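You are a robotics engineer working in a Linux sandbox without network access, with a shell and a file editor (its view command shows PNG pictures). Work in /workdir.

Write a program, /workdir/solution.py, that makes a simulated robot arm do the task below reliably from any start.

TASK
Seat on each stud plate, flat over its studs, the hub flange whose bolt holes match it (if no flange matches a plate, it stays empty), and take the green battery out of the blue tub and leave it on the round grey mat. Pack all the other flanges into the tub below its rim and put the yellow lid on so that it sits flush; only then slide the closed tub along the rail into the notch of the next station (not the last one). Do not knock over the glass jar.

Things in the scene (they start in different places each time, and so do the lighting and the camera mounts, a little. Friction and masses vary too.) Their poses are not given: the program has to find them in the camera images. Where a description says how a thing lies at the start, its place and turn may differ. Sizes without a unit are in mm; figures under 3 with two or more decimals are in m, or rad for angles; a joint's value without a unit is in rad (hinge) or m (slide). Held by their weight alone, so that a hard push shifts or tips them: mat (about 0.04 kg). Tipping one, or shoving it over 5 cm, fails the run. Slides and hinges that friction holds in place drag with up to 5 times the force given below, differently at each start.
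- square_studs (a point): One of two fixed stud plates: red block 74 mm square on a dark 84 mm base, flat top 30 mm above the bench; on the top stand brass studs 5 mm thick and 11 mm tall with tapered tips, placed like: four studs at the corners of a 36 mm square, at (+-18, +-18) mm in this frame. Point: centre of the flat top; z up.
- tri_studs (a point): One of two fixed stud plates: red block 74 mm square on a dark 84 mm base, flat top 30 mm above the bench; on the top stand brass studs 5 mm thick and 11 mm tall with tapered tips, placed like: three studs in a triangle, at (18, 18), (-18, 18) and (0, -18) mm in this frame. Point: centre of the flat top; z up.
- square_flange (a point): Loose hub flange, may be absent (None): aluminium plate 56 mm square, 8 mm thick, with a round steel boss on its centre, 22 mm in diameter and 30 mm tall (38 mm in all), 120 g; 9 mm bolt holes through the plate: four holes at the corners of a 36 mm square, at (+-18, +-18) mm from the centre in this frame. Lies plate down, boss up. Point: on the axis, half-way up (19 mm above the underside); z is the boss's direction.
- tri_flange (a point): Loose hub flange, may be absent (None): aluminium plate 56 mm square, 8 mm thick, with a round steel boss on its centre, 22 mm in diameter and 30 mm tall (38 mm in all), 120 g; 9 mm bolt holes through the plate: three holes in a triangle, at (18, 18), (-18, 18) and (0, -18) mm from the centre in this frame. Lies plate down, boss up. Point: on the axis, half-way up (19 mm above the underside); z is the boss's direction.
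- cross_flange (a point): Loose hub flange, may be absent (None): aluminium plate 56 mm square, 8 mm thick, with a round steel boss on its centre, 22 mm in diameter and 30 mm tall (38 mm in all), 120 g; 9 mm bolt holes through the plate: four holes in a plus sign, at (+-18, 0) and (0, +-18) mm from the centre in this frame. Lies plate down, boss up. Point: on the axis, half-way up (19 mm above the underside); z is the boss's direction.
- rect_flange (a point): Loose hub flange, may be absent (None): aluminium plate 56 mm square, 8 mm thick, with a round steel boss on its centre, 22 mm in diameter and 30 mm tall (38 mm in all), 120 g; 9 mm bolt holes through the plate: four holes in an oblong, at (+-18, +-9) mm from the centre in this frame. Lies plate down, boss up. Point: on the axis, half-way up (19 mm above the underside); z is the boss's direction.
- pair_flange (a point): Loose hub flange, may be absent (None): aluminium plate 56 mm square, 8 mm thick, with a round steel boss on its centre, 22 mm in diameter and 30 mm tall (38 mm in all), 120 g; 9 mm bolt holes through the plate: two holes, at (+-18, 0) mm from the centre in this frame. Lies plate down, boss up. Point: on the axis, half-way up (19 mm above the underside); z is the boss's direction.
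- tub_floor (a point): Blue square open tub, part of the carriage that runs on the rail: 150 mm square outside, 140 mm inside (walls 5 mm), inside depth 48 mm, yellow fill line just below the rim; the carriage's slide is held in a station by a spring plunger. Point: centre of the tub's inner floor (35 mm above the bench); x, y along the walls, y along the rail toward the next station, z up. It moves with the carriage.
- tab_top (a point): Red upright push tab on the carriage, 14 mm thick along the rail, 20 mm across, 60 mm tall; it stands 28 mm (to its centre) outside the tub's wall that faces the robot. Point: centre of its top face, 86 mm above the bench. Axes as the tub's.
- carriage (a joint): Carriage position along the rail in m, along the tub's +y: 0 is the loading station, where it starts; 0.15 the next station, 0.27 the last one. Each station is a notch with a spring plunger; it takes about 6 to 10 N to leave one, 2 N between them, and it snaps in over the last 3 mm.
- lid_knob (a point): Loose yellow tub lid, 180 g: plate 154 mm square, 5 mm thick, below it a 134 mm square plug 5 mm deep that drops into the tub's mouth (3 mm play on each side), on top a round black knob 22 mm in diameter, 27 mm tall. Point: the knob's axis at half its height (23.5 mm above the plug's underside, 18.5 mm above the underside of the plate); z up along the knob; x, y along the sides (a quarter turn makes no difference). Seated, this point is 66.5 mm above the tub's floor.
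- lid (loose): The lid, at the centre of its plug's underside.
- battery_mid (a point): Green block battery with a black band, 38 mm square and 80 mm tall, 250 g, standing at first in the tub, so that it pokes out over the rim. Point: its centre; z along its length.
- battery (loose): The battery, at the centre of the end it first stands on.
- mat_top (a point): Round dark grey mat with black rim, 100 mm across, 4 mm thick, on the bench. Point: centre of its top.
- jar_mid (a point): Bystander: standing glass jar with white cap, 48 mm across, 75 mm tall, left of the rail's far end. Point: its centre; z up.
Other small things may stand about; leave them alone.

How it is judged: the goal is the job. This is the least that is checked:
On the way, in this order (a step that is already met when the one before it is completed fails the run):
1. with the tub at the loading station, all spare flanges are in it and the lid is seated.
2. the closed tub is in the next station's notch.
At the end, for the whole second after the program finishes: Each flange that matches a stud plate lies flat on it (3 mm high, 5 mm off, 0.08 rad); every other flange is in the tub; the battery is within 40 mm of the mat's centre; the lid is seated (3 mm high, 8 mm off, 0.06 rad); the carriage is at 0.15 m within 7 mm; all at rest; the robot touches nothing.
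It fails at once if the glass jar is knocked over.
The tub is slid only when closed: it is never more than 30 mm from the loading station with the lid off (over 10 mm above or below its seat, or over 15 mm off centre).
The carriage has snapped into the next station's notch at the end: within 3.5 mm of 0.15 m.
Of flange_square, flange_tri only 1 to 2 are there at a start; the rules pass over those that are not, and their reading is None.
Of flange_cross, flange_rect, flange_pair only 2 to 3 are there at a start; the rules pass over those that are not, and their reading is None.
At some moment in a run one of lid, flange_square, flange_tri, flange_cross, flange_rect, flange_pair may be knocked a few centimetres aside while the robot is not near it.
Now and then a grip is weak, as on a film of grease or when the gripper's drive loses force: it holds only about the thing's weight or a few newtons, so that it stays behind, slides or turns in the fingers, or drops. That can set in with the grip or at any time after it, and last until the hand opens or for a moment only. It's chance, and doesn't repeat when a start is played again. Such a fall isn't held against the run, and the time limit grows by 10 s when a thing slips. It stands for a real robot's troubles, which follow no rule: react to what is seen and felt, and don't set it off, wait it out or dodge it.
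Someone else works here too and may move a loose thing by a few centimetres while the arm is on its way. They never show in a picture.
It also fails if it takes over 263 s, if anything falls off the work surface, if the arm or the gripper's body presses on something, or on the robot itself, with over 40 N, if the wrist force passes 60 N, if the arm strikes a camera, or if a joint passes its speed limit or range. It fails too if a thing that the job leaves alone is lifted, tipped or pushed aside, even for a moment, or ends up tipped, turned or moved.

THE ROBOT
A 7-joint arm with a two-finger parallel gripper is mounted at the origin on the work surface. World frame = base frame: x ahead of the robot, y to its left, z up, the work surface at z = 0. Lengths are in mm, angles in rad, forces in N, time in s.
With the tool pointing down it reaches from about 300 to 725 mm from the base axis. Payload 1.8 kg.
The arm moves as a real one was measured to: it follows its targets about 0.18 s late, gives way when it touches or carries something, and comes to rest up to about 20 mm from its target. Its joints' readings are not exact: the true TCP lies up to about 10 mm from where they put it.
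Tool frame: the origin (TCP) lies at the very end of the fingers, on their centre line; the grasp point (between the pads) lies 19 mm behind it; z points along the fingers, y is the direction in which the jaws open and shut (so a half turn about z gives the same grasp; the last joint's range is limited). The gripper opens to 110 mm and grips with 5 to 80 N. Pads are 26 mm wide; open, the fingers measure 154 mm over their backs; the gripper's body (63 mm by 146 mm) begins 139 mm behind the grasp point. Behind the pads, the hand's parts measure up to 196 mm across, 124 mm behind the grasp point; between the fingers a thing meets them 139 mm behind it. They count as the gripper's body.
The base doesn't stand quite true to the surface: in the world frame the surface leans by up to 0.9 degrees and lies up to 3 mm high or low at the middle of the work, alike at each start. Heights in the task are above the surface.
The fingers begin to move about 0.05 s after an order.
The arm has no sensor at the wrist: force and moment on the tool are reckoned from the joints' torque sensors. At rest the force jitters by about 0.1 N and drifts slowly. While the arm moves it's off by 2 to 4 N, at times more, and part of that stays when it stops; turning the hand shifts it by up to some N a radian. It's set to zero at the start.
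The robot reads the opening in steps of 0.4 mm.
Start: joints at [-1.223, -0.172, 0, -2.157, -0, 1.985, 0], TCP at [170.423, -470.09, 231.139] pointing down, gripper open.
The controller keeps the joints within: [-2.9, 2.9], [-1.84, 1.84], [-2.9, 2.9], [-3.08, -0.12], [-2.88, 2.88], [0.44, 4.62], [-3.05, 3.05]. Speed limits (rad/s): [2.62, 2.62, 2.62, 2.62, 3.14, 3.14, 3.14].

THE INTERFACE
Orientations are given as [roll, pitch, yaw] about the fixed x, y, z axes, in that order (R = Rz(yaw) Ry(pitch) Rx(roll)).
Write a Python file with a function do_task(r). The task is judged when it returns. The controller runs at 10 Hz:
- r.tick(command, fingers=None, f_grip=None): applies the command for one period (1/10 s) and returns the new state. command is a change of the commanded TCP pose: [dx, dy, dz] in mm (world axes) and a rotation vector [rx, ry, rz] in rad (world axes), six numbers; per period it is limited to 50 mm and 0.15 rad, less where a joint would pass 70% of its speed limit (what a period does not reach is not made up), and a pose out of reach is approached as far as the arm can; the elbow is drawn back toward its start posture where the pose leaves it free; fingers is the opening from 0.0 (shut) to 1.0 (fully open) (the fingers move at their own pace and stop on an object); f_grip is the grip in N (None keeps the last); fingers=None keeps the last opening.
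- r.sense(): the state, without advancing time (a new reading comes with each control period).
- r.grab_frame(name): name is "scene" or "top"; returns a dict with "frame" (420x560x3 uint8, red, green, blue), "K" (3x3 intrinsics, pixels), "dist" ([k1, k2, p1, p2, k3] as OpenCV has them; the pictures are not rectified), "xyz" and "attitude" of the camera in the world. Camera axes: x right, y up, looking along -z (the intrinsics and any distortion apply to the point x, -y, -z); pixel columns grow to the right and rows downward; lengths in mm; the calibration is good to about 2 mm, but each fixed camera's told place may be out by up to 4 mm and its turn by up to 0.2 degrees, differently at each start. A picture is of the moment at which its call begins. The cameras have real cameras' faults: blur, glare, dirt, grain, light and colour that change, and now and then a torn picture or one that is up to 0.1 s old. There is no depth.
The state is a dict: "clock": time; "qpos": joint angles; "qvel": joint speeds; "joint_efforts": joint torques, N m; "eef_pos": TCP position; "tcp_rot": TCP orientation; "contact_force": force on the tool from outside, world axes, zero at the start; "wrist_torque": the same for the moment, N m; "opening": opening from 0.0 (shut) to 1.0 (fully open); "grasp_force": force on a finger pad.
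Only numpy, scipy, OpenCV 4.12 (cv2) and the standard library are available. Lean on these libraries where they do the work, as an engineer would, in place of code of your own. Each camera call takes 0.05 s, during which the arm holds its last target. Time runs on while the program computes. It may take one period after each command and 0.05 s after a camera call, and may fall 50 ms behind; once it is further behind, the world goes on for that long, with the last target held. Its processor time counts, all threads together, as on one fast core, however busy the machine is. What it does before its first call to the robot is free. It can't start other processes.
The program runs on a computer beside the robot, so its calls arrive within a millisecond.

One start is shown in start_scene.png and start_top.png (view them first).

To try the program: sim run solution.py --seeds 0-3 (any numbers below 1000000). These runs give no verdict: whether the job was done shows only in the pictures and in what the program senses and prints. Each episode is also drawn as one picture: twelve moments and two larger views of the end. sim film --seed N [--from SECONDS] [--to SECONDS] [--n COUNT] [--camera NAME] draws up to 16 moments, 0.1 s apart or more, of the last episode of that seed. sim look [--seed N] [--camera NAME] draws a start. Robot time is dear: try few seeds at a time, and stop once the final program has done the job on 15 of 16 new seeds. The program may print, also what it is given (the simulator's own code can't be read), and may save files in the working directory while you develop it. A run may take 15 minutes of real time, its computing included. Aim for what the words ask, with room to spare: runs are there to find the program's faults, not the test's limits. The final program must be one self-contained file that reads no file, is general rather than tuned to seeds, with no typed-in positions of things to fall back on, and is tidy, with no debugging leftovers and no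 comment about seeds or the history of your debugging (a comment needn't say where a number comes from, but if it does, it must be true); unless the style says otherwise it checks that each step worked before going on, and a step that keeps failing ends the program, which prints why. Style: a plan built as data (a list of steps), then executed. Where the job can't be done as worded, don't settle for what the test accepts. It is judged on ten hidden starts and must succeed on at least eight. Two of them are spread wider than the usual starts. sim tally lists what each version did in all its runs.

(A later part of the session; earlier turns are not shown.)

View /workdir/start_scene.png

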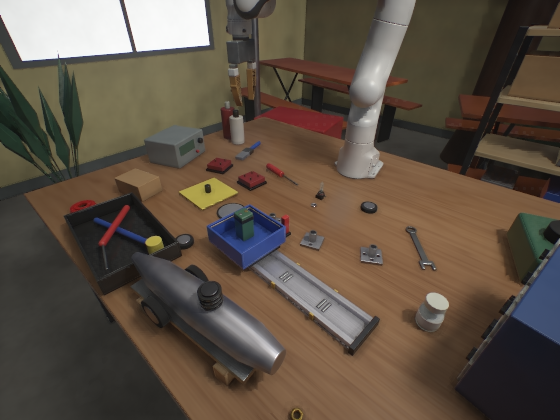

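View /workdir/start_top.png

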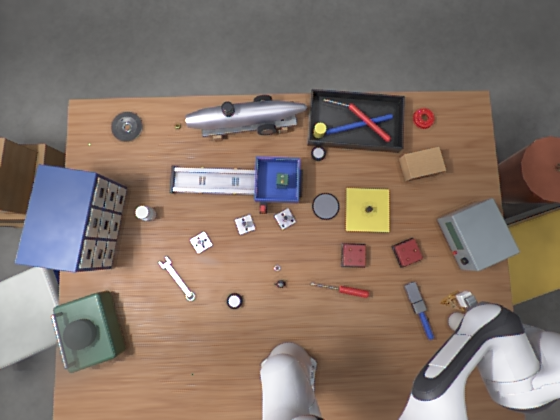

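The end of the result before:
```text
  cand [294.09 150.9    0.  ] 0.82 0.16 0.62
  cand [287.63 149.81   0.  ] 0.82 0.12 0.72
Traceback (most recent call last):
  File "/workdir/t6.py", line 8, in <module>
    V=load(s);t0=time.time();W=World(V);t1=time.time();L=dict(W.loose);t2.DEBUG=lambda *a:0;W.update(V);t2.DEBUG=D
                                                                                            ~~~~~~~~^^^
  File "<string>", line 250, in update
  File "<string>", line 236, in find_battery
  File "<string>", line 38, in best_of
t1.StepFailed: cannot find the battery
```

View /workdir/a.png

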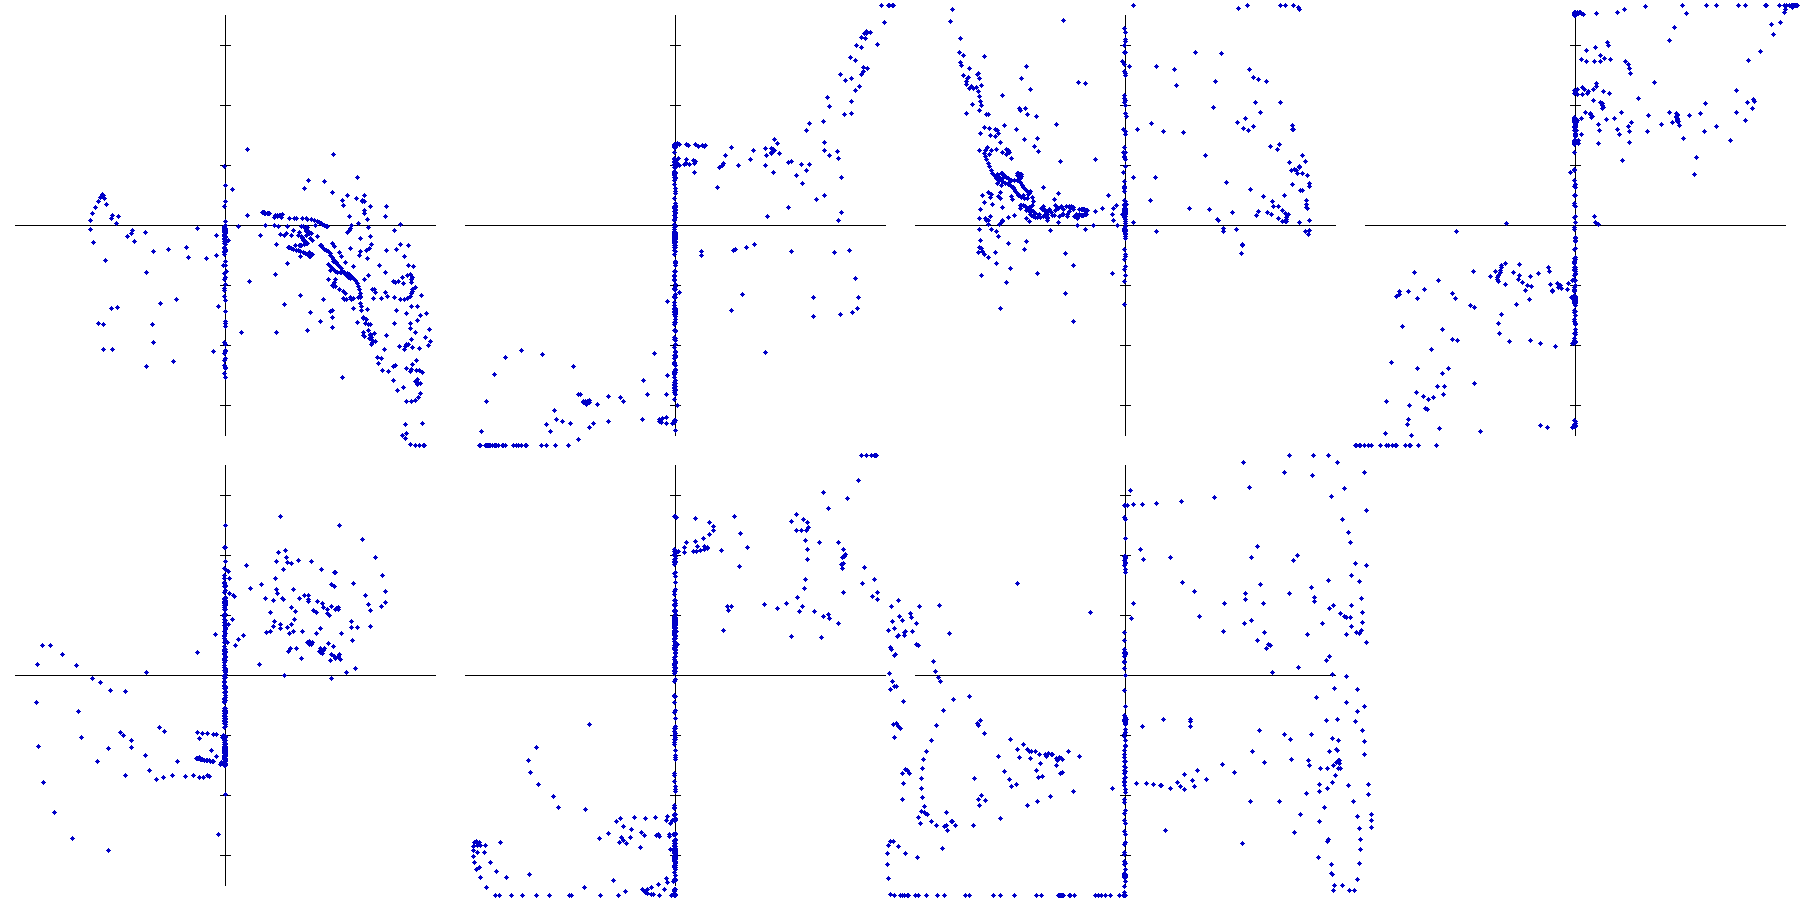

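```bash
cd /workdir; python3 - <<'E'
from ed import Ed
e=Ed('src/b_world.py')
e.between("def greenness","def assign_patterns",'''def greenness(battery, views):
    """How green the greener half of the supposed battery looks."""
    return max([np.percentile(colour_score(patch.colours[None], "green"), 70)
                for patch in patches_of(battery, views, margin=0)], default=0.0)


''')
e.rep("greenness(battery, self.views[0])","greenness(battery, self.views)");e.rep("greenness(option, self.views[0])","greenness(option, self.views)")
E
sed -i "s/'battery'\],V\[0\])/'battery'],V)/" t6.py; OMP_NUM_THREADS=1 python3 t6.py
```

```text
  cand [294.09 150.9    0.  ] 0.82 0.16 0.62
  cand [287.63 149.81   0.  ] 0.82 0.12 0.72
0 ['rect', 'square', 'pair'] [-103.    45.2    0. ] 1.96 0.39 0.52 0.09 [0.92 0.89]
  cand [268.13 202.14   0.  ] 0.88 0.11 0.58
  cand [ 263.2 -399.3    0. ] 0.69 0.23 1.09
  cand [ 215.23 -405.97    0.  ] 0.71 0.19 1.01
  cand [267.55 202.67   0.  ] 0.88 0.13 0.58
  cand [653.52  -5.38  35.  ] 0.7 0.29 0.75
1 ['cross', 'square', 'tri', 'rect'] [-103.     44.91    0.  ] 2.11 0.36 0.11 -0.09 [0.84 0.9 ]
  cand [ 258.2  -355.62    0.  ] 0.75 0.23 1.07
  cand [307.17 188.97   0.  ] 0.83 0.11 0.46
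  cand [ 734.83 -129.34    0.  ] 0.69 0.09 0.6
  cand [302.77 188.42   0.  ] 0.83 0.11 0.45
  cand [ 259.6  -353.71    0.  ] 0.73 0.22 1.03
2 ['pair', 'cross', 'square', 'tri'] [-103.     45.66    0.  ] 1.95 0.35 0.2 0.01 [1.   0.88]
  cand [ 278.31 -363.61    0.  ] 0.74 0.16 1.19
  cand [265.08 208.11   0.  ] 0.87 0.13 0.5
  cand [262.52 209.77   0.  ] 0.84 0.13 0.53
  cand [ 284.72 -358.52    0.  ] 0.68 0.18 0.98
3 ['cross', 'square', 'rect', 'pair', 'tri'] [-103.     45.33    0.  ] 1.78 0.39 0.21 0.13 [1.   0.88]
  cand [ 228.02 -386.41    0.  ] 0.7 0.43 0.98
  cand [246.41 218.71   0.  ] 0.8 0.11 0.49
  cand [ 190.55 -411.99    0.  ] 0.7 0.2 0.97
  cand [244.11 217.68   0.  ] 0.78 0.1 0.49
4 ['pair', 'square', 'cross', 'rect', 'tri'] [-103.     44.69    0.  ] 1.85 0.41 0.06 0.15 [0.7  0.87]
  cand [250.08 171.99   0.  ] 0.78 0.14 0.6
  cand [ 269.9  -407.17    0.  ] 0.69 0.17 1.1
  cand [244.91 168.31   0.  ] 0.8 0.13 0.63
5 ['square', 'rect', 'pair'] [-103.     45.74    0.  ] 1.73 0.33 0.1 0.18 [1.   0.88]
  cand [ 274.04 -381.03    0.  ] 0.72 0.26 1.06
  cand [268.89 241.09   0.  ] 0.83 0.13 0.49
  cand [268.57 242.53   0.  ] 0.84 0.15 0.52
  cand [ 266.16 -386.25    0.  ] 0.68 0.25 1.17
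6 ['pair', 'cross', 'square', 'rect', 'tri'] [-103.     44.81    0.  ] 1.85 0.43 0.22 0.01 [0.81 0.93]
  cand [ 259.9  -399.74    0.  ] 0.72 0.14 1.13
  cand [255.02 208.31   0.  ] 0.87 0.14 0.55
7 ['rect', 'cross', 'square', 'pair'] [-103.     45.21    0.  ] 1.72 0.37 0.06 0.0 [0.92 0.88]
  cand [ 277.04 -423.16    0.  ] 0.68 0.07 1.0
  cand [283.56 194.74   0.  ] 0.87 0.12 0.55
  cand [281.95 191.72   0.  ] 0.82 0.11 0.59
8 ['square', 'rect', 'pair'] [-103.     43.32    0.  ] 1.60 0.34 0.34 0.12 [0.78 0.9 ]
  cand [372.75 340.57   0.  ] 0.93 0.2 1.28
  cand [ 234.56 -413.83    0.  ] 0.68 0.18 1.15
  cand [279.33 246.91   0.  ] 0.75 0.1 0.64
  cand [274.09 245.85   0.  ] 0.77 0.1 0.75
9 ['rect', 'tri', 'square', 'pair'] [-103.     47.48    0.  ] 1.99 0.38 0.14 1.24 [1.   0.84]
  cand [ 254.39 -432.13    0.  ] 0.7 0.23 1.03
  cand [289.33 205.06   0.  ] 0.8 0.15 0.57
  cand [ 733.08 -131.21    0.  ] 0.7 0.08 0.56
  cand [283.98 203.78   0.  ] 0.83 0.15 0.74
  cand [ 253.04 -432.31    0.  ] 0.71 0.28 1.04
  cand [ 734.8  -132.69    0.  ] 0.69 0.09 0.53
10 ['rect', 'cross', 'pair', 'square', 'tri'] [-103.    44.7    0. ] 1.70 0.38 0.43 0.03 [1.   0.89]
  cand [235.12 208.07   0.  ] 0.86 0.13 0.83
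  cand [ 731.95 -132.19    0.  ] 0.7 0.22 0.8
11 ['cross', 'square', 'rect', 'tri', 'pair'] [-103.     44.58    0.  ] 1.61 1.01 700.07 -0.11 [0.36 0.85]
  cand [ 734.01 -130.32    0.  ] 0.7 0.16 0.61
  cand [235.11 189.89   0.  ] 0.85 0.12 0.62
  cand [233.99 190.32   0.  ] 0.87 0.14 0.6
12 ['tri', 'square', 'pair', 'rect', 'cross'] [-103.     47.63    0.  ] 1.66 0.37 0.15 -0.02 [0.56 0.86]
  cand [274.33 210.1    0.  ] 0.87 0.13 0.76
  cand [ 211.21 -418.43    0.  ] 0.74 0.21 1.01
  cand [270.57 212.53   0.  ] 0.84 0.11 0.78
  cand [ 212.43 -412.19    0.  ] 0.72 0.21 1.0
13 ['pair', 'tri', 'rect', 'square', 'cross'] [-103.    45.6    0. ] 1.67 0.36 0.15 0.13 [1.   0.88]
  cand [260.45 161.52   0.  ] 0.8 0.09 0.62
  cand [255.68 158.9    0.  ] 0.8 0.12 0.62
14 ['pair', 'cross', 'tri', 'rect'] [-103.     43.45    0.  ] 1.71 0.34 0.1 -0.13 [1.   0.84]
  cand [ 301.08 -437.55    0.  ] 0.72 0.2 1.03
  cand [245.84 202.55   0.  ] 0.87 0.11 0.57
15 ['rect', 'tri', 'cross', 'pair'] [-103.     44.16    0.  ] 1.70 0.36 0.14 -0.04 [0.54 0.86]
  cand [ 297.06 -431.39    0.  ] 0.69 0.1 1.01
  cand [238.93 193.91   0.  ] 0.85 0.1 0.59
  cand [ 292.63 -434.02    0.  ] 0.7 0.11 1.05
  cand [236.82 194.     0.  ] 0.87 0.11 0.6
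16 ['cross', 'pair', 'tri'] [-103.     45.06    0.  ] 1.91 0.38 0.98 0.01 [0.76 0.89]
  cand [ 290.76 -354.47    0.  ] 0.8 0.17 1.06
  cand [244.89 199.04   0.  ] 0.86 0.19 0.59
  cand [245.62 201.07   0.  ] 0.82 0.14 0.58
  cand [ 295.16 -349.21    0.  ] 0.77 0.19 1.04
  cand [ 265.8  -365.72    0.  ] 0.7 0.24 1.06
17 ['rect', 'square', 'pair'] [-103.     44.77    0.  ] 1.98 0.56 2.57 -0.02 [1.   0.89]
  cand [ 264.94 -405.53    0.  ] 0.77 0.26 1.03
  cand [ 220.11 -422.8     0.  ] 0.7 0.35 1.0
  cand [302.03 167.28   0.  ] 0.82 0.11 0.52
  cand [ 733.32 -128.33    0.  ] 0.68 0.11 0.45
  cand [ 258.39 -408.05    0.  ] 0.74 0.14 1.05
  cand [297.4  166.61   0.  ] 0.84 0.13 0.55
18 ['cross', 'rect', 'square', 'pair'] [-103.     44.43    0.  ] 1.54 0.40 0.21 0.05 [0.64 0.89]
  cand [ 278.   -403.34    0.  ] 0.71 0.16 0.9
  cand [290.54 213.28   0.  ] 0.8 0.13 0.59
  cand [284.08 209.83   0.  ] 0.81 0.14 0.67
  cand [ 270.39 -412.27    0.  ] 0.7 0.09 0.97
19 ['square', 'cross', 'tri', 'pair'] [-103.     45.16    0.  ] 1.76 0.39 0.11 0.02 [0.64 0.93]
  cand [256.28 194.98   0.  ] 0.83 0.16 0.58
  cand [246.95 184.45   0.  ] 0.69 0.1 0.89
20 ['pair', 'tri', 'cross'] [-103.     48.92    0.  ] 1.57 1.04 714.97 -0.16 [0.17 0.88]
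  cand [ 276.16 -384.43    0.  ] 0.71 0.21 1.0
  cand [ 233.43 -406.86    0.  ] 0.68 0.12 1.04
  cand [269.81 232.62   0.  ] 0.8 0.07 0.56
  cand [ 275.46 -383.64    0.  ] 0.72 0.24 0.98
21 ['pair', 'tri', 'cross'] [-103.     46.66    0.  ] 1.76 0.36 0.13 0.11 [0.76 0.88]
```

View /workdir/a.png

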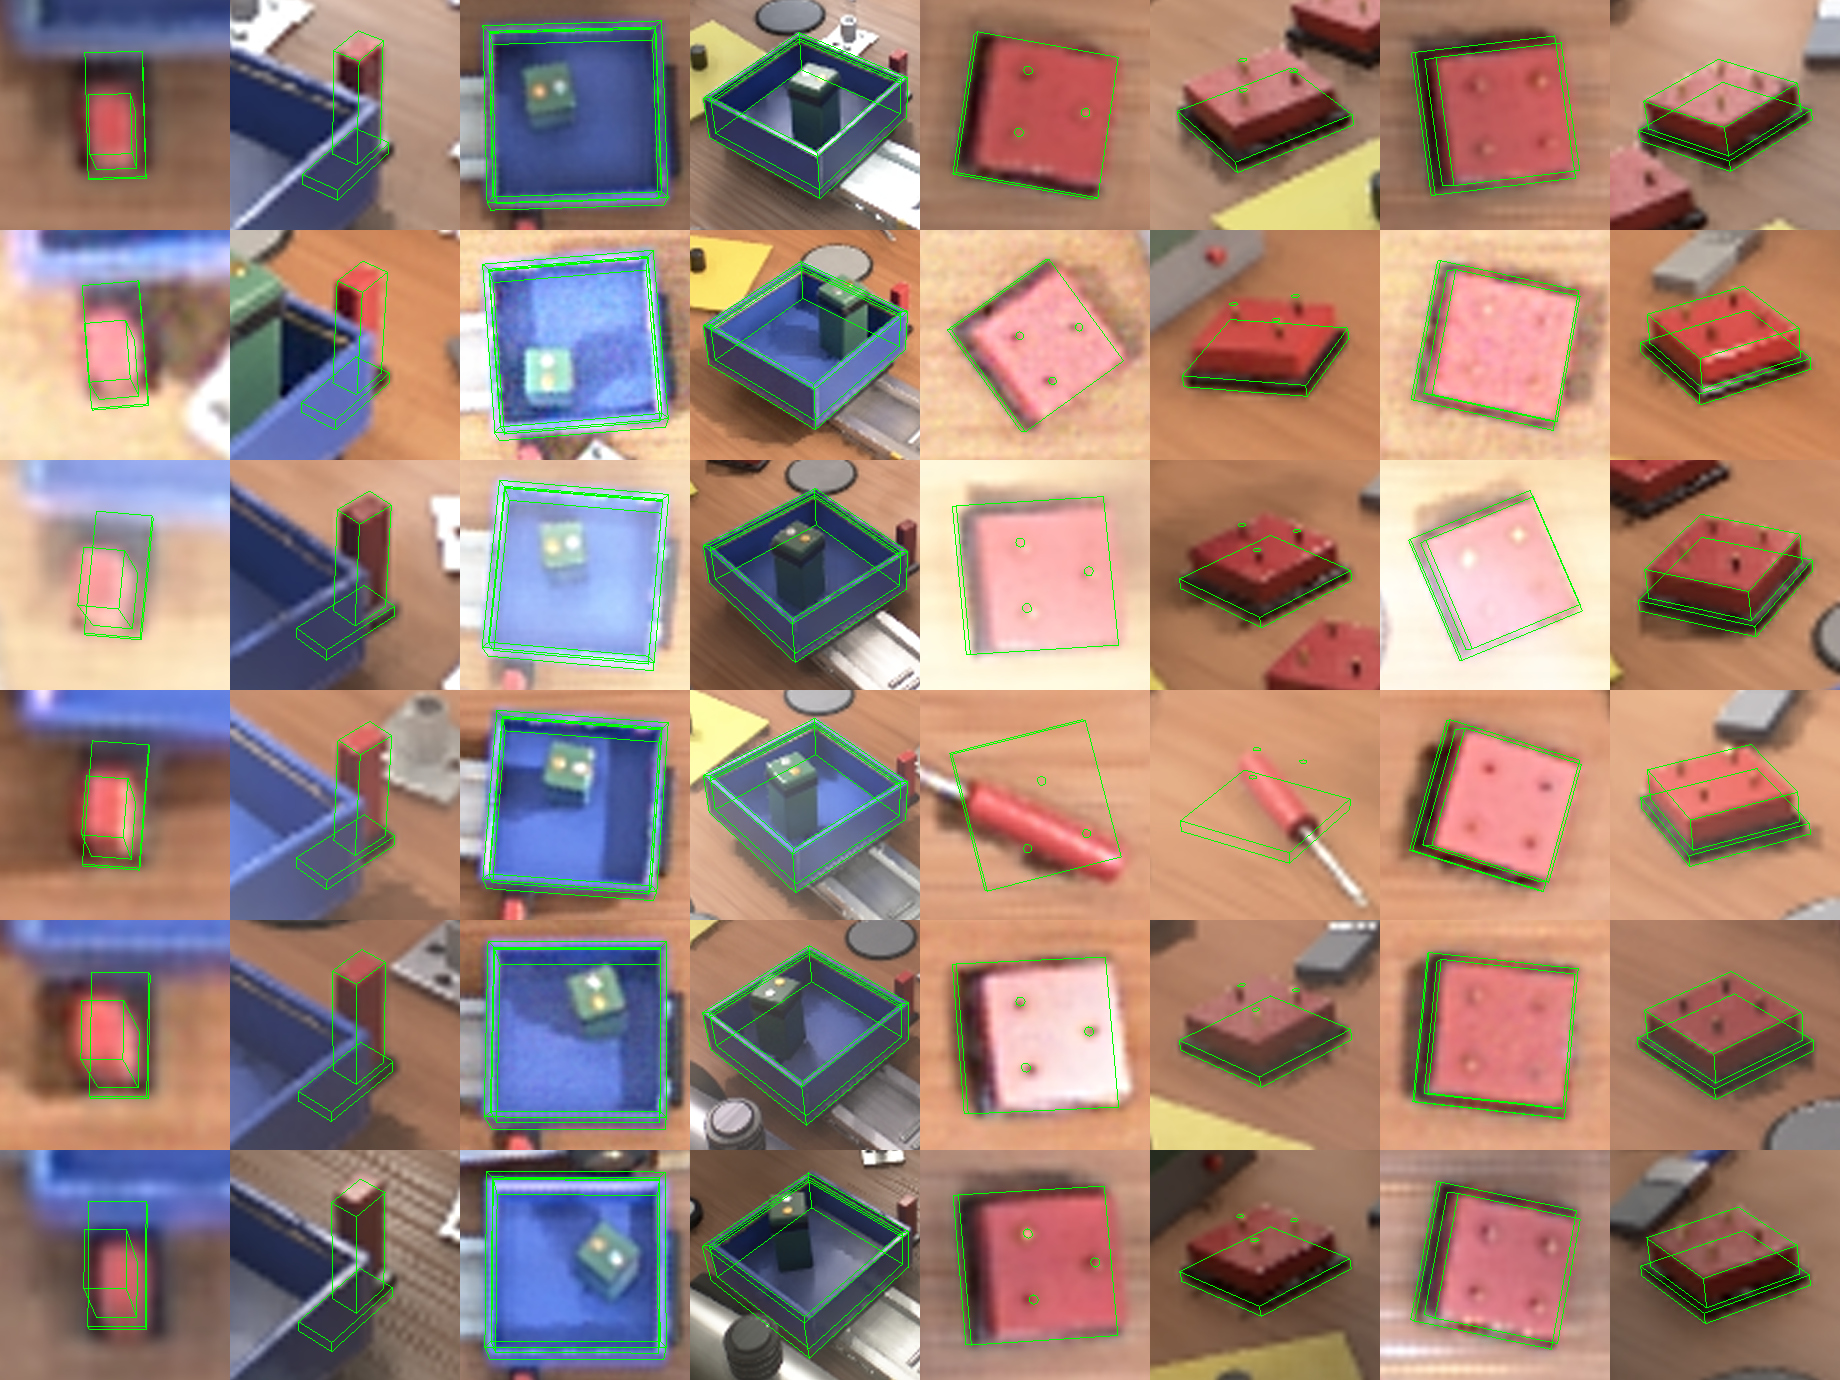

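```bash
cd /workdir; python3 - <<'E'
from ed import Ed
e=Ed('src/a_vision.py')
e.between('    if colour == "green"','    if colour == "yellow"','''    purple = np.log(r * b / g ** 2)  # Near zero for grey and for wood, in warm or cold light.
    if colour == "red":
        return ramp(purple, 0.08, 0.3) * ramp((r - b) / r, 0.0, 0.1)
    if colour == "green":
        return ramp(-purple, 0.02, 0.15) * ramp((g - r) / g, 0.0, 0.08) * ramp(g / b, 0.7, 0.85)
''')
e.between('''    if colour == "red":
        return ramp((r - g)''',"    # Grey and dark","")
e=Ed('src/b_world.py')
e.rep("""        plates = [fit(p, views[:1]) for p in locate(PLATE, views, "red", 28, oblong(76, 76), 4)]
        plates = best_of(plates, "two stud plates", 2)
""","""        plates = []
        for guess in locate(PLATE, views, "red", 26, oblong(78, 78), 4):
            plate = fit(guess, views[:1], rounds=12)
            plates.append(replace(plate, match=guess.match + contrast(plate, views, covers)))
        DEBUG('plates', np.array([p.match for p in plates]))
        plates = best_of(plates, "two stud plates", 2)
""")
e.rep("""        quality = contrast(flange, self.views, covers) + 0.2 * min(scores[0][0], 0.8)
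""","""        quality = (contrast(flange, self.views, covers) + 0.2 * min(scores[0][0], 0.8)
                   - 0.7 * max(0, 0.95 - paleness(flange, self.views[0])))
""")
e.rep("quality * (paleness(flange, self.views[0]) > 0.8), scores","quality, scores")
e.rep("""                if quality > 0.8:
                    found.append(scores)
                    taken.append(flange)
""","""                if quality > 0.8:
                    found.append((quality, scores))
                    taken.append(flange)
        found.sort(key=lambda entry: -entry[0])
        needed = len(kinds) if sure else FEWEST_FLANGES
        found = [scores for i, (quality, scores) in enumerate(found)
                 if i < needed or quality > 0.86]
""")
e.rep("""        options = [option for option in options if greenness(option, self.views) > 0.4]
""","""        options = [option for option in options if is_battery(option, self.views, covers)]
""")
e.rep("greenness(battery, self.views) > 0.5 and contrast(battery, self.views, covers) > 0.6","is_battery(battery, self.views, covers)")
e.between("def greenness","def assign_patterns",'''def is_battery(thing, views, covers):
    green = max([np.percentile(colour_score(patch.colours[None], "green"), 70)
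                 for patch in patches_of(thing, views, margin=0)], default=0.0)
    DEBUG('  batt', green, contrast(thing, views, covers))
    return green > 0.3 and contrast(thing, views, covers) > 0.72


''')
e=Ed('src/a_vision.py');e.rep("PLATE_TOP, STUD_HEIGHT =","FEWEST_FLANGES = 3\nPLATE_TOP, STUD_HEIGHT =")
E
cat > t6.py <<'E'
import t2
from t2 import *
def D(*a):
    if a[0] in('plates','  batt') or a[0]=='  cand' and .76<a[2]<.96: print(*[np.round(x,2) if not isinstance(x,str) else x for x in a],end='; ')
t2.DEBUG=D;A=[]
for s in range(22):
    V=load(s);W=World(V);W.update(V)
    print('\n',s,W.flanges,W.tab_place[1].round(1),end=' ');row=[]
    for n,t in [('tub',W.tub),('ps',W.plates['square']),('pt',W.plates['tri']),('mat',W.mat)]+list(W.loose.items())[:5]:
        c=W.covers(n) if n!='tub' else [W.loose['battery']];a,b=[fit(t,[v],SHIFT if n=='mat' else PLANAR,covers=c) for v in V];row.append(np.r_[(b.pos-a.pos)[:2],100*wrap(b.yaw-a.yaw)])
    A.append(row);print(*np.round(row,1)[:6])
print(np.mean(A,0).T,'\n',np.std(A,0).T)
E
OMP_NUM_THREADS=1 python3 t6.py
```

```text
plates [1.4  1.35 0.85];   batt 1.0 0.89; 
 0 ['rect', 'square', 'pair'] 45.1 [0.  0.7 0.5] [-2.4 -4.2  0.6] [-1.7 -4.4  0.8] [-2.  -1.8  0. ] [-0.5 -0.5 -0.6] [ 0.5  0.9 -1.4]
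plates [1.44 1.42];   batt 1.0 0.9; 
 1 ['cross', 'rect', 'tri', 'square'] 44.9 [-0.7  0.2 -0.3] [ 0.1 -0.7 -1.6] [-0.  -0.7 -1.4] [-0.6 -1.   0. ] [ 0.1 -1.5 -2.3] [ 1.4  2.3 -0.3]
plates [1.44 1.44];   batt 1.0 0.88; 
 2 ['pair', 'square', 'cross', 'tri'] 45.7 [-1.   1.1 -0.1] [-0.4 -0.2 -0.8] [-0.1 -1.4  0.3] [1.3 1.9 0. ] [-0.7 -1.1  1.5] [ 3.   5.2 -0.3]
plates [1.53 1.46];   batt 1.0 0.88; 
 3 ['cross', 'rect', 'pair', 'square', 'tri'] 45.0 [-0.9  0.4 -0.3] [-0.5 -2.  -0.3] [-0.8  0.5 -0.9] [-1.   0.2  0. ] [-3.2 -3.1  6.2] [0.6 1.3 0.2]
plates [1.47 1.47 0.8 ];   batt 1.0 0.87; 
 4 ['tri', 'pair', 'rect', 'square', 'cross'] 44.7 [-1.5  0.2 -1. ] [ 0.5  0.4 -3.5] [ 1.1 -1.8 -0.1] [-1.8 -1.9  0. ] [ 0.2 -0.3 -1. ] [ 0.7  1.2 -0.4]
plates [1.48 1.41 0.73];   batt 1.0 0.88; 
 5 ['square', 'rect', 'pair'] 45.8 [ 1.9 -0.8  1.5] [ 0.8 -1.6  0.4] [-0.8 -3.8  2.1] [-0.3 -1.3  0. ] [-1.1 -1.8 -1.3] [ 0.2  1.1 -0.1]
plates [1.53 1.53];   batt 1.0 0.93; 
 6 ['pair', 'cross', 'rect', 'tri', 'square'] 44.8 [ 1.2 -0.7  1. ] [ 1.  -0.   2.4] [-0.1  0.  -2.9] [-0.  -0.1  0. ] [-0.4 -0.   3.1] [ 0.2  0.7 -0.5]
plates [1.46 1.43 0.84];   batt 1.0 0.88; 
 7 ['rect', 'cross', 'square', 'pair'] 45.3 [ 0.3  1.1 -0.2] [-0.7 -0.4 -0.2] [-1.  -0.6  0.5] [-0.3  0.1  0. ] [-1.7 -0.9 -1.5] [ 2.2  1.4 -0. ]
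plates [1.45 1.36];   batt 1.0 0.9; 
 8 ['rect', 'pair', 'square'] 43.1 [-0.3 -0.6 -0. ] [ 0.4 -0.7  1.1] [-0.2  0.4 -1.3] [-0.8 -0.8  0. ] [-0.5  0.8 15.6] [1.7 0.2 0.7]
plates [1.45 1.41 0.79];   cand [372.74 340.53   0.  ] 0.93 0.2 1.28;   batt 1.0 0.85; 
 9 ['rect', 'tri', 'square', 'pair'] 47.6 [-1.4  1.3 -0.2] [ 0.4  0.8 -0.8] [1.  0.1 0.8] [0.6 0.1 0. ] [-1.3 -0.7 -2.6] [ 1.1  2.5 -0.4]
plates [1.54 1.45];   batt 1.0 0.89; 
 10 ['cross', 'rect', 'square', 'pair', 'tri'] 44.6 [-0.8  1.4 -0. ] [ 0.2 -1.7 -2.1] [-0.1 -0.1 -1. ] [-0.6 -0.1  0. ] [-0.2 -0.7 -5.1] [ 0.6  2.3 -0.5]
plates [1.51 1.45];   cand [234.89 207.81   0.  ] 0.78 0.13 0.82;   cand [229.94 206.7    0.  ] 0.78 0.12 0.84;   batt 0.74 0.85; 
 11 ['rect', 'square', 'tri', 'cross'] 44.6 [-0.2  0.2 -0.4] [ 0.7  0.3 -0.4] [-0.6 -1.9 -1.6] [-0.6 -0.9  0. ] [-0.2 -1.4  9.4] [ 1.   2.  -0.5]
plates [1.45 1.2  0.78];   batt 1.0 0.86; 
 12 ['tri', 'pair', 'cross', 'rect', 'square'] 46.9 [-0.6 -0.2  0.2] [ 0.2  0.4 -3.5] [ 0.8 -0.5 -0.8] [-0.3 -1.8  0. ] [-0.1 -2.6 -7.6] [-0.3  1.4 -0.3]
plates [1.42 1.41 0.85];   batt 1.0 0.88; 
 13 ['rect', 'square', 'tri', 'cross', 'pair'] 45.6 [-1.1  3.2 -1. ] [ 0.1 -0.4  0.2] [-2.2 -3.1  0.2] [-2.  -0.8  0. ] [-0.9 -0.9  3.4] [ 0.5  0.8 -1. ]
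plates [1.38 1.34 0.79];   batt 1.0 0.84; 
 14 ['tri', 'rect', 'pair', 'cross'] 43.5 [ 0.6 -0.9  0.3] [ 2.8  2.6 -0.5] [-2.1 -1.5  0.3] [-1.4 -0.6  0. ] [-0.7  0.5  5.6] [ 1.   0.7 -0.3]
plates [1.55 1.52 0.62];   batt 1.0 0.86; 
 15 ['tri', 'cross', 'rect', 'pair'] 44.1 [ 0.2 -1.6  1. ] [ 0.2  0.6 -1.9] [ 0.2  2.  -1.2] [-0.6 -0.8  0. ] [-0.4 -0.1 -0.8] [1.9 1.4 0.1]
plates [1.41 1.18];   batt 1.0 0.89; 
 16 ['tri', 'cross', 'pair'] 45.1 [-0.8  0.4 -0.2] [ 0.5  1.9 -1.8] [ 2.9  3.2 -2. ] [-0.2 -0.   0. ] [ 0.4 -1.6 -3.1] [2.4 1.6 0.4]
plates [1.44 1.41];   cand [ 290.95 -354.09    0.  ] 0.8 0.17 1.06;   cand [ 294.99 -349.23    0.  ] 0.77 0.19 1.04;   batt 1.0 0.89; 
 17 ['rect', 'square', 'pair'] 44.7 [-0.7 -0.4 -0.2] [ 2.  -0.9 -0.1] [-0.  -3.3  0.1] [1.2 0.7 0. ] [-0.2 -0.1 -0.1] [ 0.9 -0.3 -0.3]
plates [1.53 1.5 ];   cand [ 264.96 -405.51    0.  ] 0.77 0.25 1.03;   batt 1.0 0.89; 
 18 ['pair', 'rect', 'square', 'cross'] 44.4 [-0.2  0.3 -0.7] [0.6 1.1 1.1] [ 0.4 -0.   2.9] [-1.8 -0.2  0. ] [ 0.9  0.8 -6.6] [0.7 0.1 0.4]
plates [1.47 1.47 0.78];   batt 1.0 0.93; 
 19 ['cross', 'pair', 'square', 'tri'] 45.2 [-0.3  0.1  0.7] [-0.7  0.8 -0.7] [ 0.1 -0.3  0.2] [-0.2 -1.8  0. ] [ 0.4 -0.4  8.2] [ 1.9 -1.   0.5]
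plates [1.32 1.35 0.77];   batt 1.0 0.88; 
 20 ['pair', 'cross', 'tri'] 48.9 [-8.1 -0.5 -0.9] [-0.3 -0.2 -4.3] [-0.4  1.2 -4.8] [-1.6 -1.8  0. ] [-0.1 -0.7  2.6] [1.9 0.6 1.3]
plates [1.47 1.43 0.69];   batt 1.0 0.88; 
 21 ['tri', 'pair', 'cross'] 46.6 [7.  3.1 0.5] [-1.3 -1.6  1. ] [-0.8  0.3 -0.4] [-0.7  0.8  0. ] [-2.8 -0.9 -1.2] [ 1.9  1.7 -0. ]
[[-0.34  0.19 -0.21 -0.63 -0.58  1.19  0.35  0.39  0.29]
 [ 0.36 -0.27 -0.71 -0.55 -0.78  1.28  0.39  0.34  0.04]
 [ 0.   -0.71 -0.46  0.    0.98 -0.12 -0.5  -0.4  -0.33]] 
 [[2.4  1.03 1.09 0.9  0.95 0.8  0.79 0.68 0.83]
 [1.17 1.42 1.8  0.97 0.96 1.2  0.49 0.6  0.91]
 [0.65 1.62 1.59 0.   5.37 0.57 2.09 0.98 1.02]]
```

```bash
cd /workdir; cat > t7.py <<'E'
from t2 import *
def pred(v,t,c):
    P=Patch(v,t,c);sh=P.shares(t);im=np.zeros((P.h*P.w,3));im[P.used]=sh@P.explain(sh)[0];o=v.image*0;o[P.corner[1]:P.corner[1]+P.h,P.corner[0]:P.corner[0]+P.w]=np.clip(im,0,255).reshape(P.h,P.w,3)
    n=max(P.h,P.w);sl=np.s_[P.corner[1]:P.corner[1]+n,P.corner[0]:P.corner[0]+n]
    return [cv2.resize(x[sl],(310,310),interpolation=cv2.INTER_CUBIC) for x in(v.image,o)]+[tile(v,t,310)]
if __name__=='__main__':
  T=[]
  for s,n in((0,'square'),(0,'tri'),(14,'square'),(20,'tub'),(21,'tub'),(13,'tub')):
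    V=load(s);W=World(V);t=W.tub if n=='tub' else W.plates[n];c=W.covers() if n!='tub' else [W.loose['battery']]
    for v in V: T+=pred(v,fit(t,[v],covers=c),c)
  sheet(T,6)
E
OMP_NUM_THREADS=1 python3 t7.py
```

View /workdir/a.png

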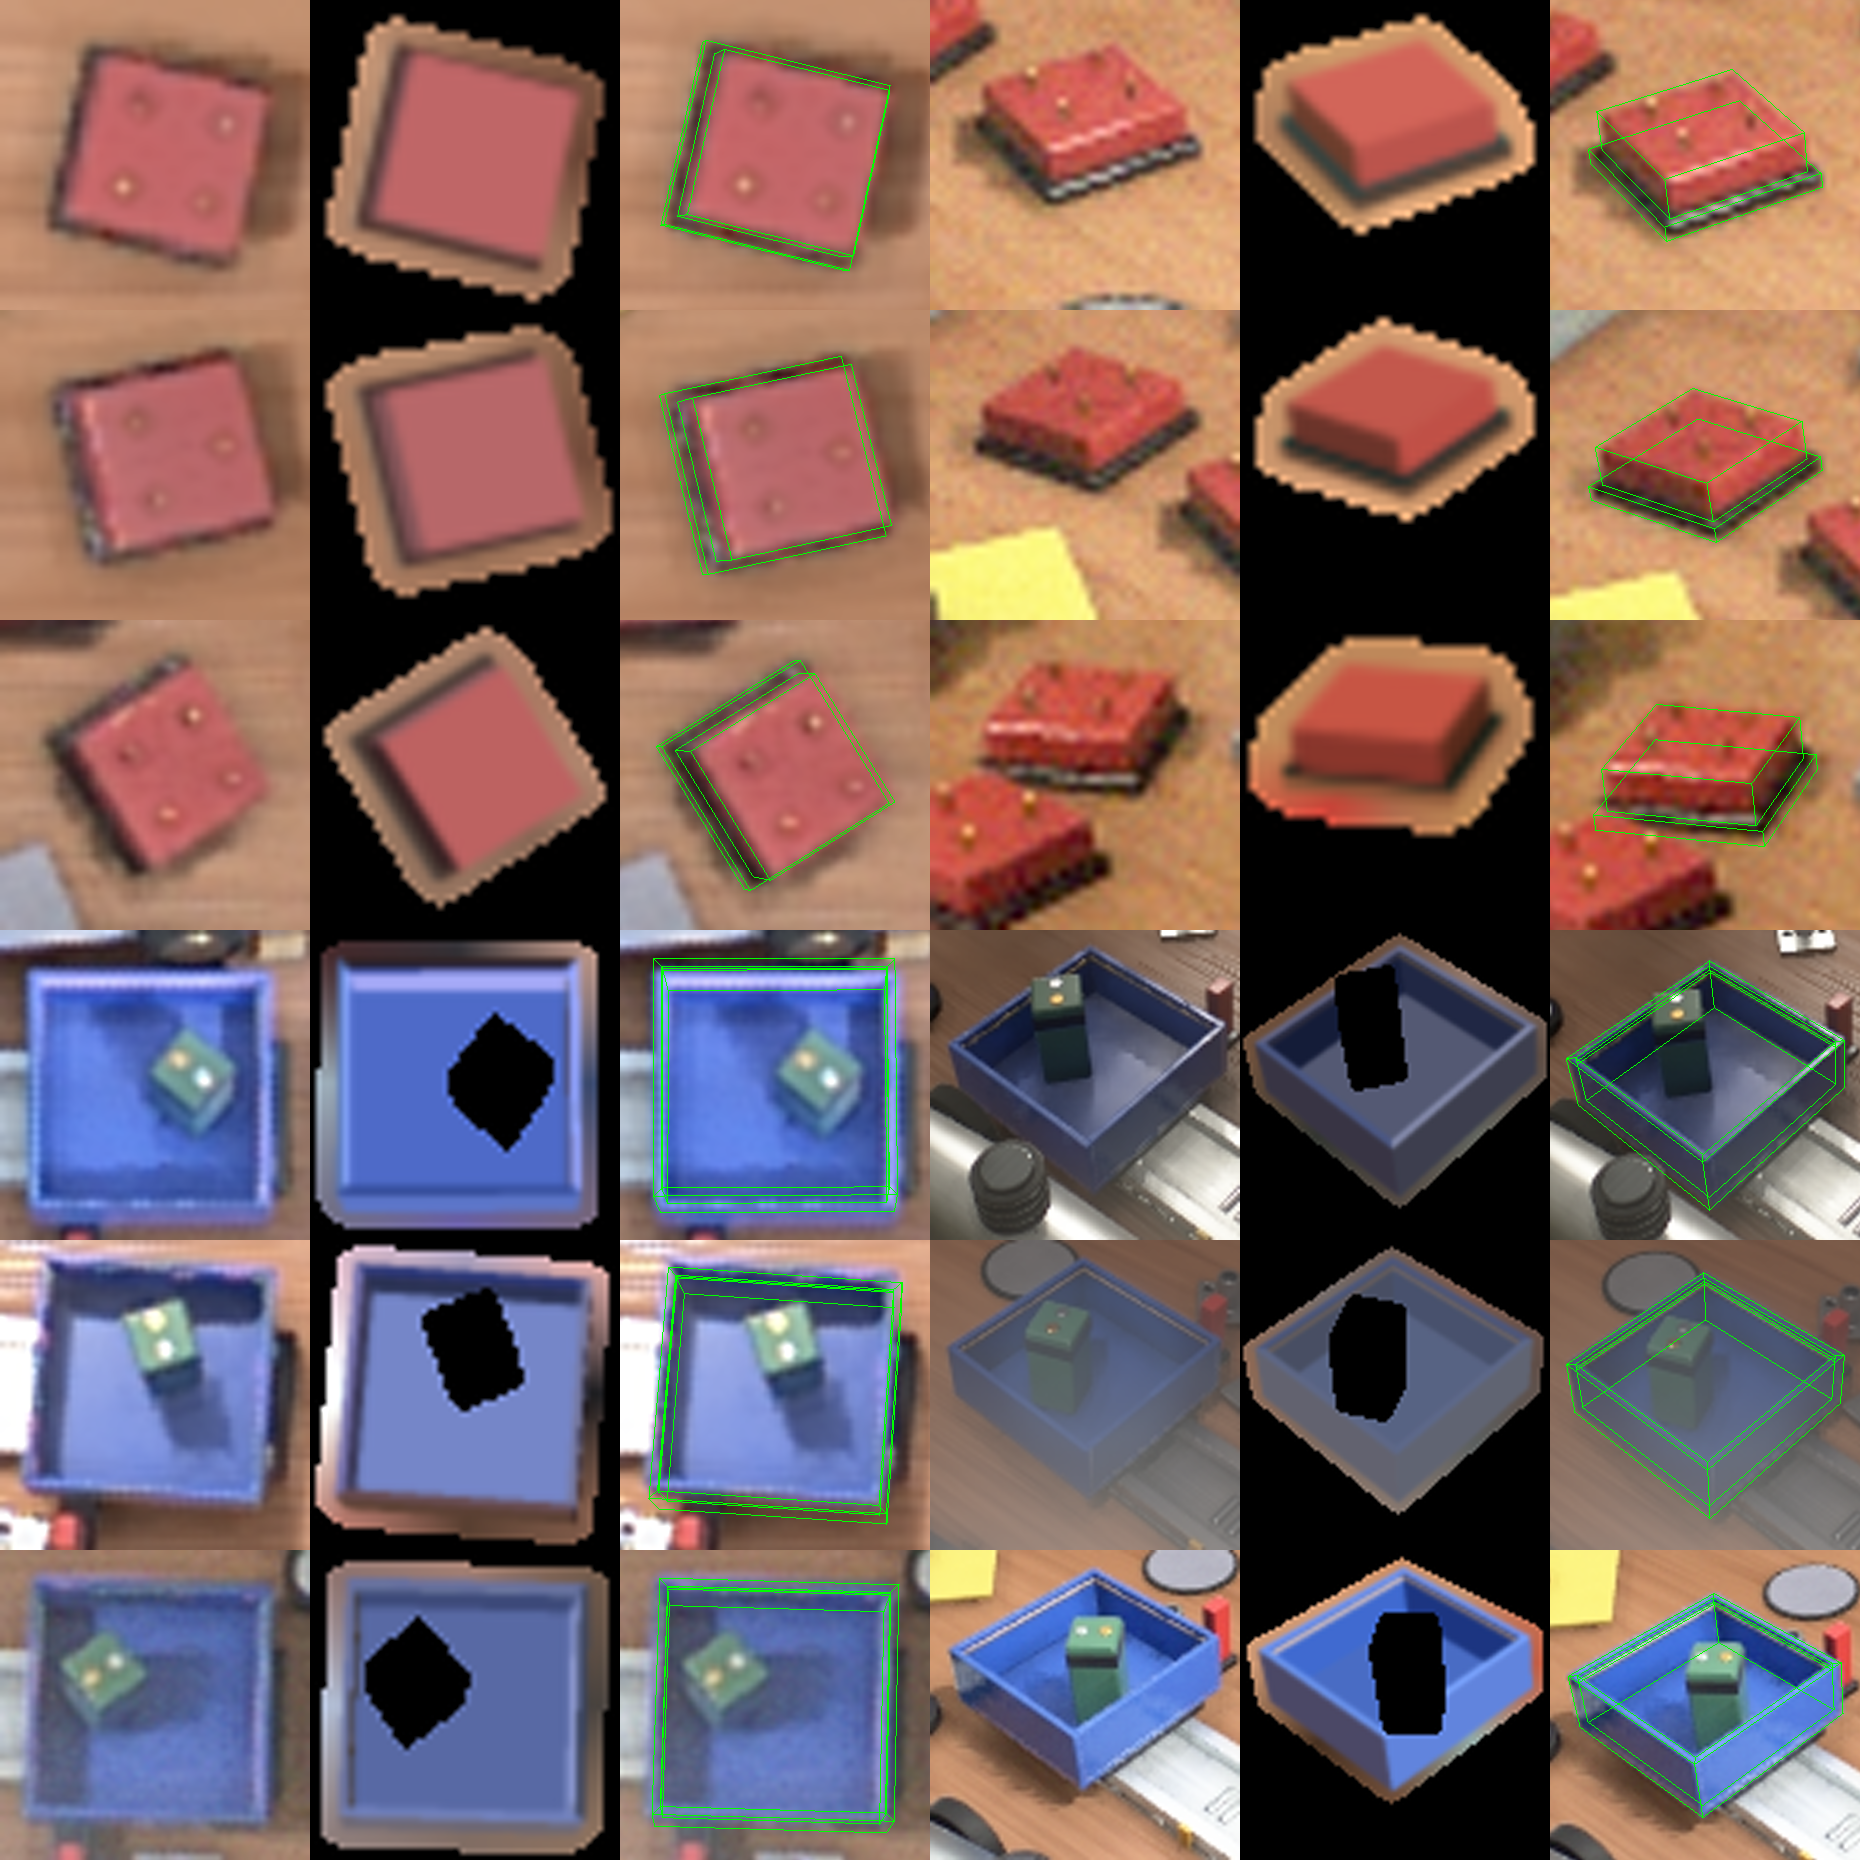

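```bash
cd /workdir; cat > t8.py <<'E'
import sys,pickle,json
from multiprocessing import Pool
def go(o):
    s=open('src/a_vision.py').read()+open('src/b_world.py').read()
    s=s.replace('BLUR = 0.6','BLUR = %g'%o.get('blur',.6))
    s=s.replace('def flange_shape','def plain(faces, paint):\n    return [(p,paint,l) for p,_,l in faces]\ndef flange_shape')
    h=o.get('h',8)
    s=s.replace('prism(oblong(84, 84), 0, 8, "base", 0, 1)',f'plain(prism(oblong(84, 84), 0, {h}, "base", 0, 1),"base")').replace('oblong(74, 74), 8,',f'oblong({o.get("w",74)}, {o.get("w",74)}), {h},')
    s=s.replace('walls(level(outer, TUB_RIM), level(inner, TUB_RIM), "rim", 4)','plain(walls(level(outer, TUB_RIM), level(inner, TUB_RIM), "rim", 4),"rim")').replace('"line", 2)','"line", 2, 1)')
    s=s.replace('level(outer, TUB_FLOOR - 5)','level(outer, TUB_FLOOR - %g)'%o.get('tb',5))
    if o.get('lid'): s=s.replace('prism(oblong(154, 154), 5, 10, "plate", 0)','plain(prism(oblong(154, 154), %g, 10, "plate", 0),"plate")'%o['lid'])
    s=s.replace('9 * np.median(size) + 300','%g * np.median(size) + %g'%o.get('rob',(9,300))).replace('SECTORS = 8','SECTORS = %d'%o.get('sec',8))
    g={'DEBUG':lambda *a:0,'__name__':'__main__'};exec(s,g);globals().update({k:v for k,v in g.items() if k[0]!='_'});A=[];B=[]
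    np.set_printoptions(precision=2,suppress=True,linewidth=200)
    for sd in range(22):
        d=pickle.load(open(f'd/s{sd}.pkl','rb'))
        V=[View(Camera.told(d[c][0]),np.median([f['frame'] for f in d[c][:5]],0).astype(np.uint8)) for c in('top','scene')];W=World(V);row=[];B.append(np.r_[W.base[2:5]*[1,1e3,1e3],W.tab_place[1]])
        for n,t in [('tub',W.tub),('square',W.plates['square']),('tri',W.plates['tri'])]+list(W.loose.items())[1:4]:
            c=W.covers(n) if n!='tub' else [W.loose['battery']]
            if t.shape is PLATE:
                c=W.covers()+[p for p in W.plates.values() if p is not t]
                if o.get('st'):
                    F=lambda S,l:[(S.points[S.bounds[i]:S.bounds[i+1]],S.paints[S.paint[i]],S.layer[i]+l) for i in range(len(S.paint))]
                    t=replace(t,shape=Shape(F(PLATE,0)+plain(F(STUDS[n],3),'st')))
            a,b=[fit(t,[v],covers=c) for v in V];row.append(np.r_[(b.pos-a.pos)[:2],100*wrap(b.yaw-a.yaw)])
        A.append(row)
    A=np.array(A);d=np.hypot(A[...,0],A[...,1])
    return f"{o}\n  rms {np.sqrt((d**2).mean(0))} max {d.max(0)} yaw {np.sqrt((A[...,2]**2).mean(0))}\n  mean {A[...,:2].mean(0).ravel()} base {np.mean(B,0)} {np.std(B,0)}"
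for r in Pool(4).imap(go,eval(sys.argv[1])): print(r)
E
OMP_NUM_THREADS=1 python3 t8.py "[{},dict(blur=.45),dict(h=6,tb=8),dict(h=10,tb=3),dict(st=1,lid=7.5),dict(sec=16),dict(rob=(4,100)),dict(rob=(30,2000)),dict(w=72.5,lid=9)]"
```

```text
{}
  rms [1.51 1.56 1.24 2.65 1.07 0.98] max [5.86 4.57 2.93 6.   2.22 2.25] yaw [0.73 1.75 1.62 0.58 2.1  1.02]
  mean [ 0.01  0.17  0.2   0.14 -0.32 -0.14  1.49  1.35  0.45  0.37  0.39  0.37] base [-0.01 -3.94  2.14 44.92] [1.59 1.67 3.19 0.71]
{'blur': 0.45}
  rms [1.43 2.   1.62 2.12 1.71 0.77] max [5.33 5.62 5.08 4.22 6.53 2.16] yaw [0.54 1.69 1.66 0.53 1.71 0.73]
  mean [ 0.18  0.29  0.43  0.22 -0.09  0.07  1.06  1.38  0.67  0.52  0.36  0.05] base [-0.04 -3.94  2.09 45.54] [1.31 2.23 3.17 1.83]
{'h': 6, 'tb': 8}
  rms [1.54 1.47 1.37 2.88 1.1  1.02] max [5.75 4.24 3.25 6.41 2.28 2.26] yaw [0.72 1.63 1.64 0.61 2.01 0.95]
  mean [ 0.01  0.16  0.08  0.04 -0.4  -0.22  1.7   1.55  0.46  0.41  0.46  0.37] base [-0.05 -3.66  2.06 45.01] [1.59 1.8  3.4  0.84]
{'h': 10, 'tb': 3}
  rms [1.55 1.58 1.22 2.51 1.04 0.94] max [5.97 4.64 2.9  5.33 2.12 2.27] yaw [0.66 1.88 1.7  0.62 2.05 1.  ]
  mean [ 0.15  0.32  0.18  0.13 -0.26 -0.07  1.4   1.24  0.39  0.34  0.37  0.32] base [ 0.05 -4.13  2.19 45.25] [1.58 1.68 3.18 1.88]
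{'st': 1, 'lid': 7.5}
  rms [1.62 1.81 1.39 1.22 1.15 0.93] max [6.43 5.35 2.55 2.28 2.38 2.25] yaw [0.77 1.62 1.52 0.59 2.06 0.93]
  mean [ 0.45  0.42  0.91  0.65  0.57  0.53 -0.54 -0.22  0.55  0.39  0.37  0.3 ] base [ 0.78 -2.57  3.4  44.91] [1.55 1.72 3.01 0.67]
{'sec': 16}
  rms [1.44 1.49 1.26 2.75 1.02 1.01] max [5.03 4.58 2.79 6.02 2.05 2.23] yaw [0.57 1.87 1.89 0.58 2.11 0.91]
  mean [-0.04  0.29  0.09  0.07 -0.32 -0.1   1.66  1.37  0.46  0.38  0.36  0.43] base [-0.02 -3.91  2.3  44.83] [1.58 1.79 3.21 0.7 ]
{'rob': (4, 100)}
  rms [1.4  1.5  1.29 2.96 0.87 0.88] max [4.85 3.95 3.29 6.35 1.86 1.92] yaw [0.73 1.87 1.52 0.64 1.67 0.99]
  mean [-0.01  0.21  0.04  0.06 -0.33 -0.08  1.58  1.52  0.31  0.21  0.35  0.19] base [ 0.08 -3.75  3.03 44.97] [1.54 1.79 2.47 0.68]
{'rob': (30, 2000)}
  rms [1.6  1.37 1.27 2.47 1.1  1.16] max [6.02 3.85 3.17 6.02 2.21 2.68] yaw [0.63 1.78 1.67 0.57 2.33 1.09]
  mean [ 0.11  0.26  0.12  0.02 -0.39 -0.24  1.44  1.15  0.4   0.53  0.45  0.55] base [ 0.07 -4.05  2.1  45.21] [1.59 2.04 3.16 1.59]
{'w': 72.5, 'lid': 9}
  rms [1.47 1.47 1.06 0.98 1.04 0.98] max [5.7  3.93 2.44 2.4  2.2  2.26] yaw [0.76 1.58 1.49 0.42 2.04 0.93]
  mean [ 0.28  0.31  0.6   0.31  0.26  0.12 -0.01  0.4   0.48  0.33  0.39  0.39] base [ 0.55 -3.11  3.07 45.34] [1.56 1.69 2.98 1.79]
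```

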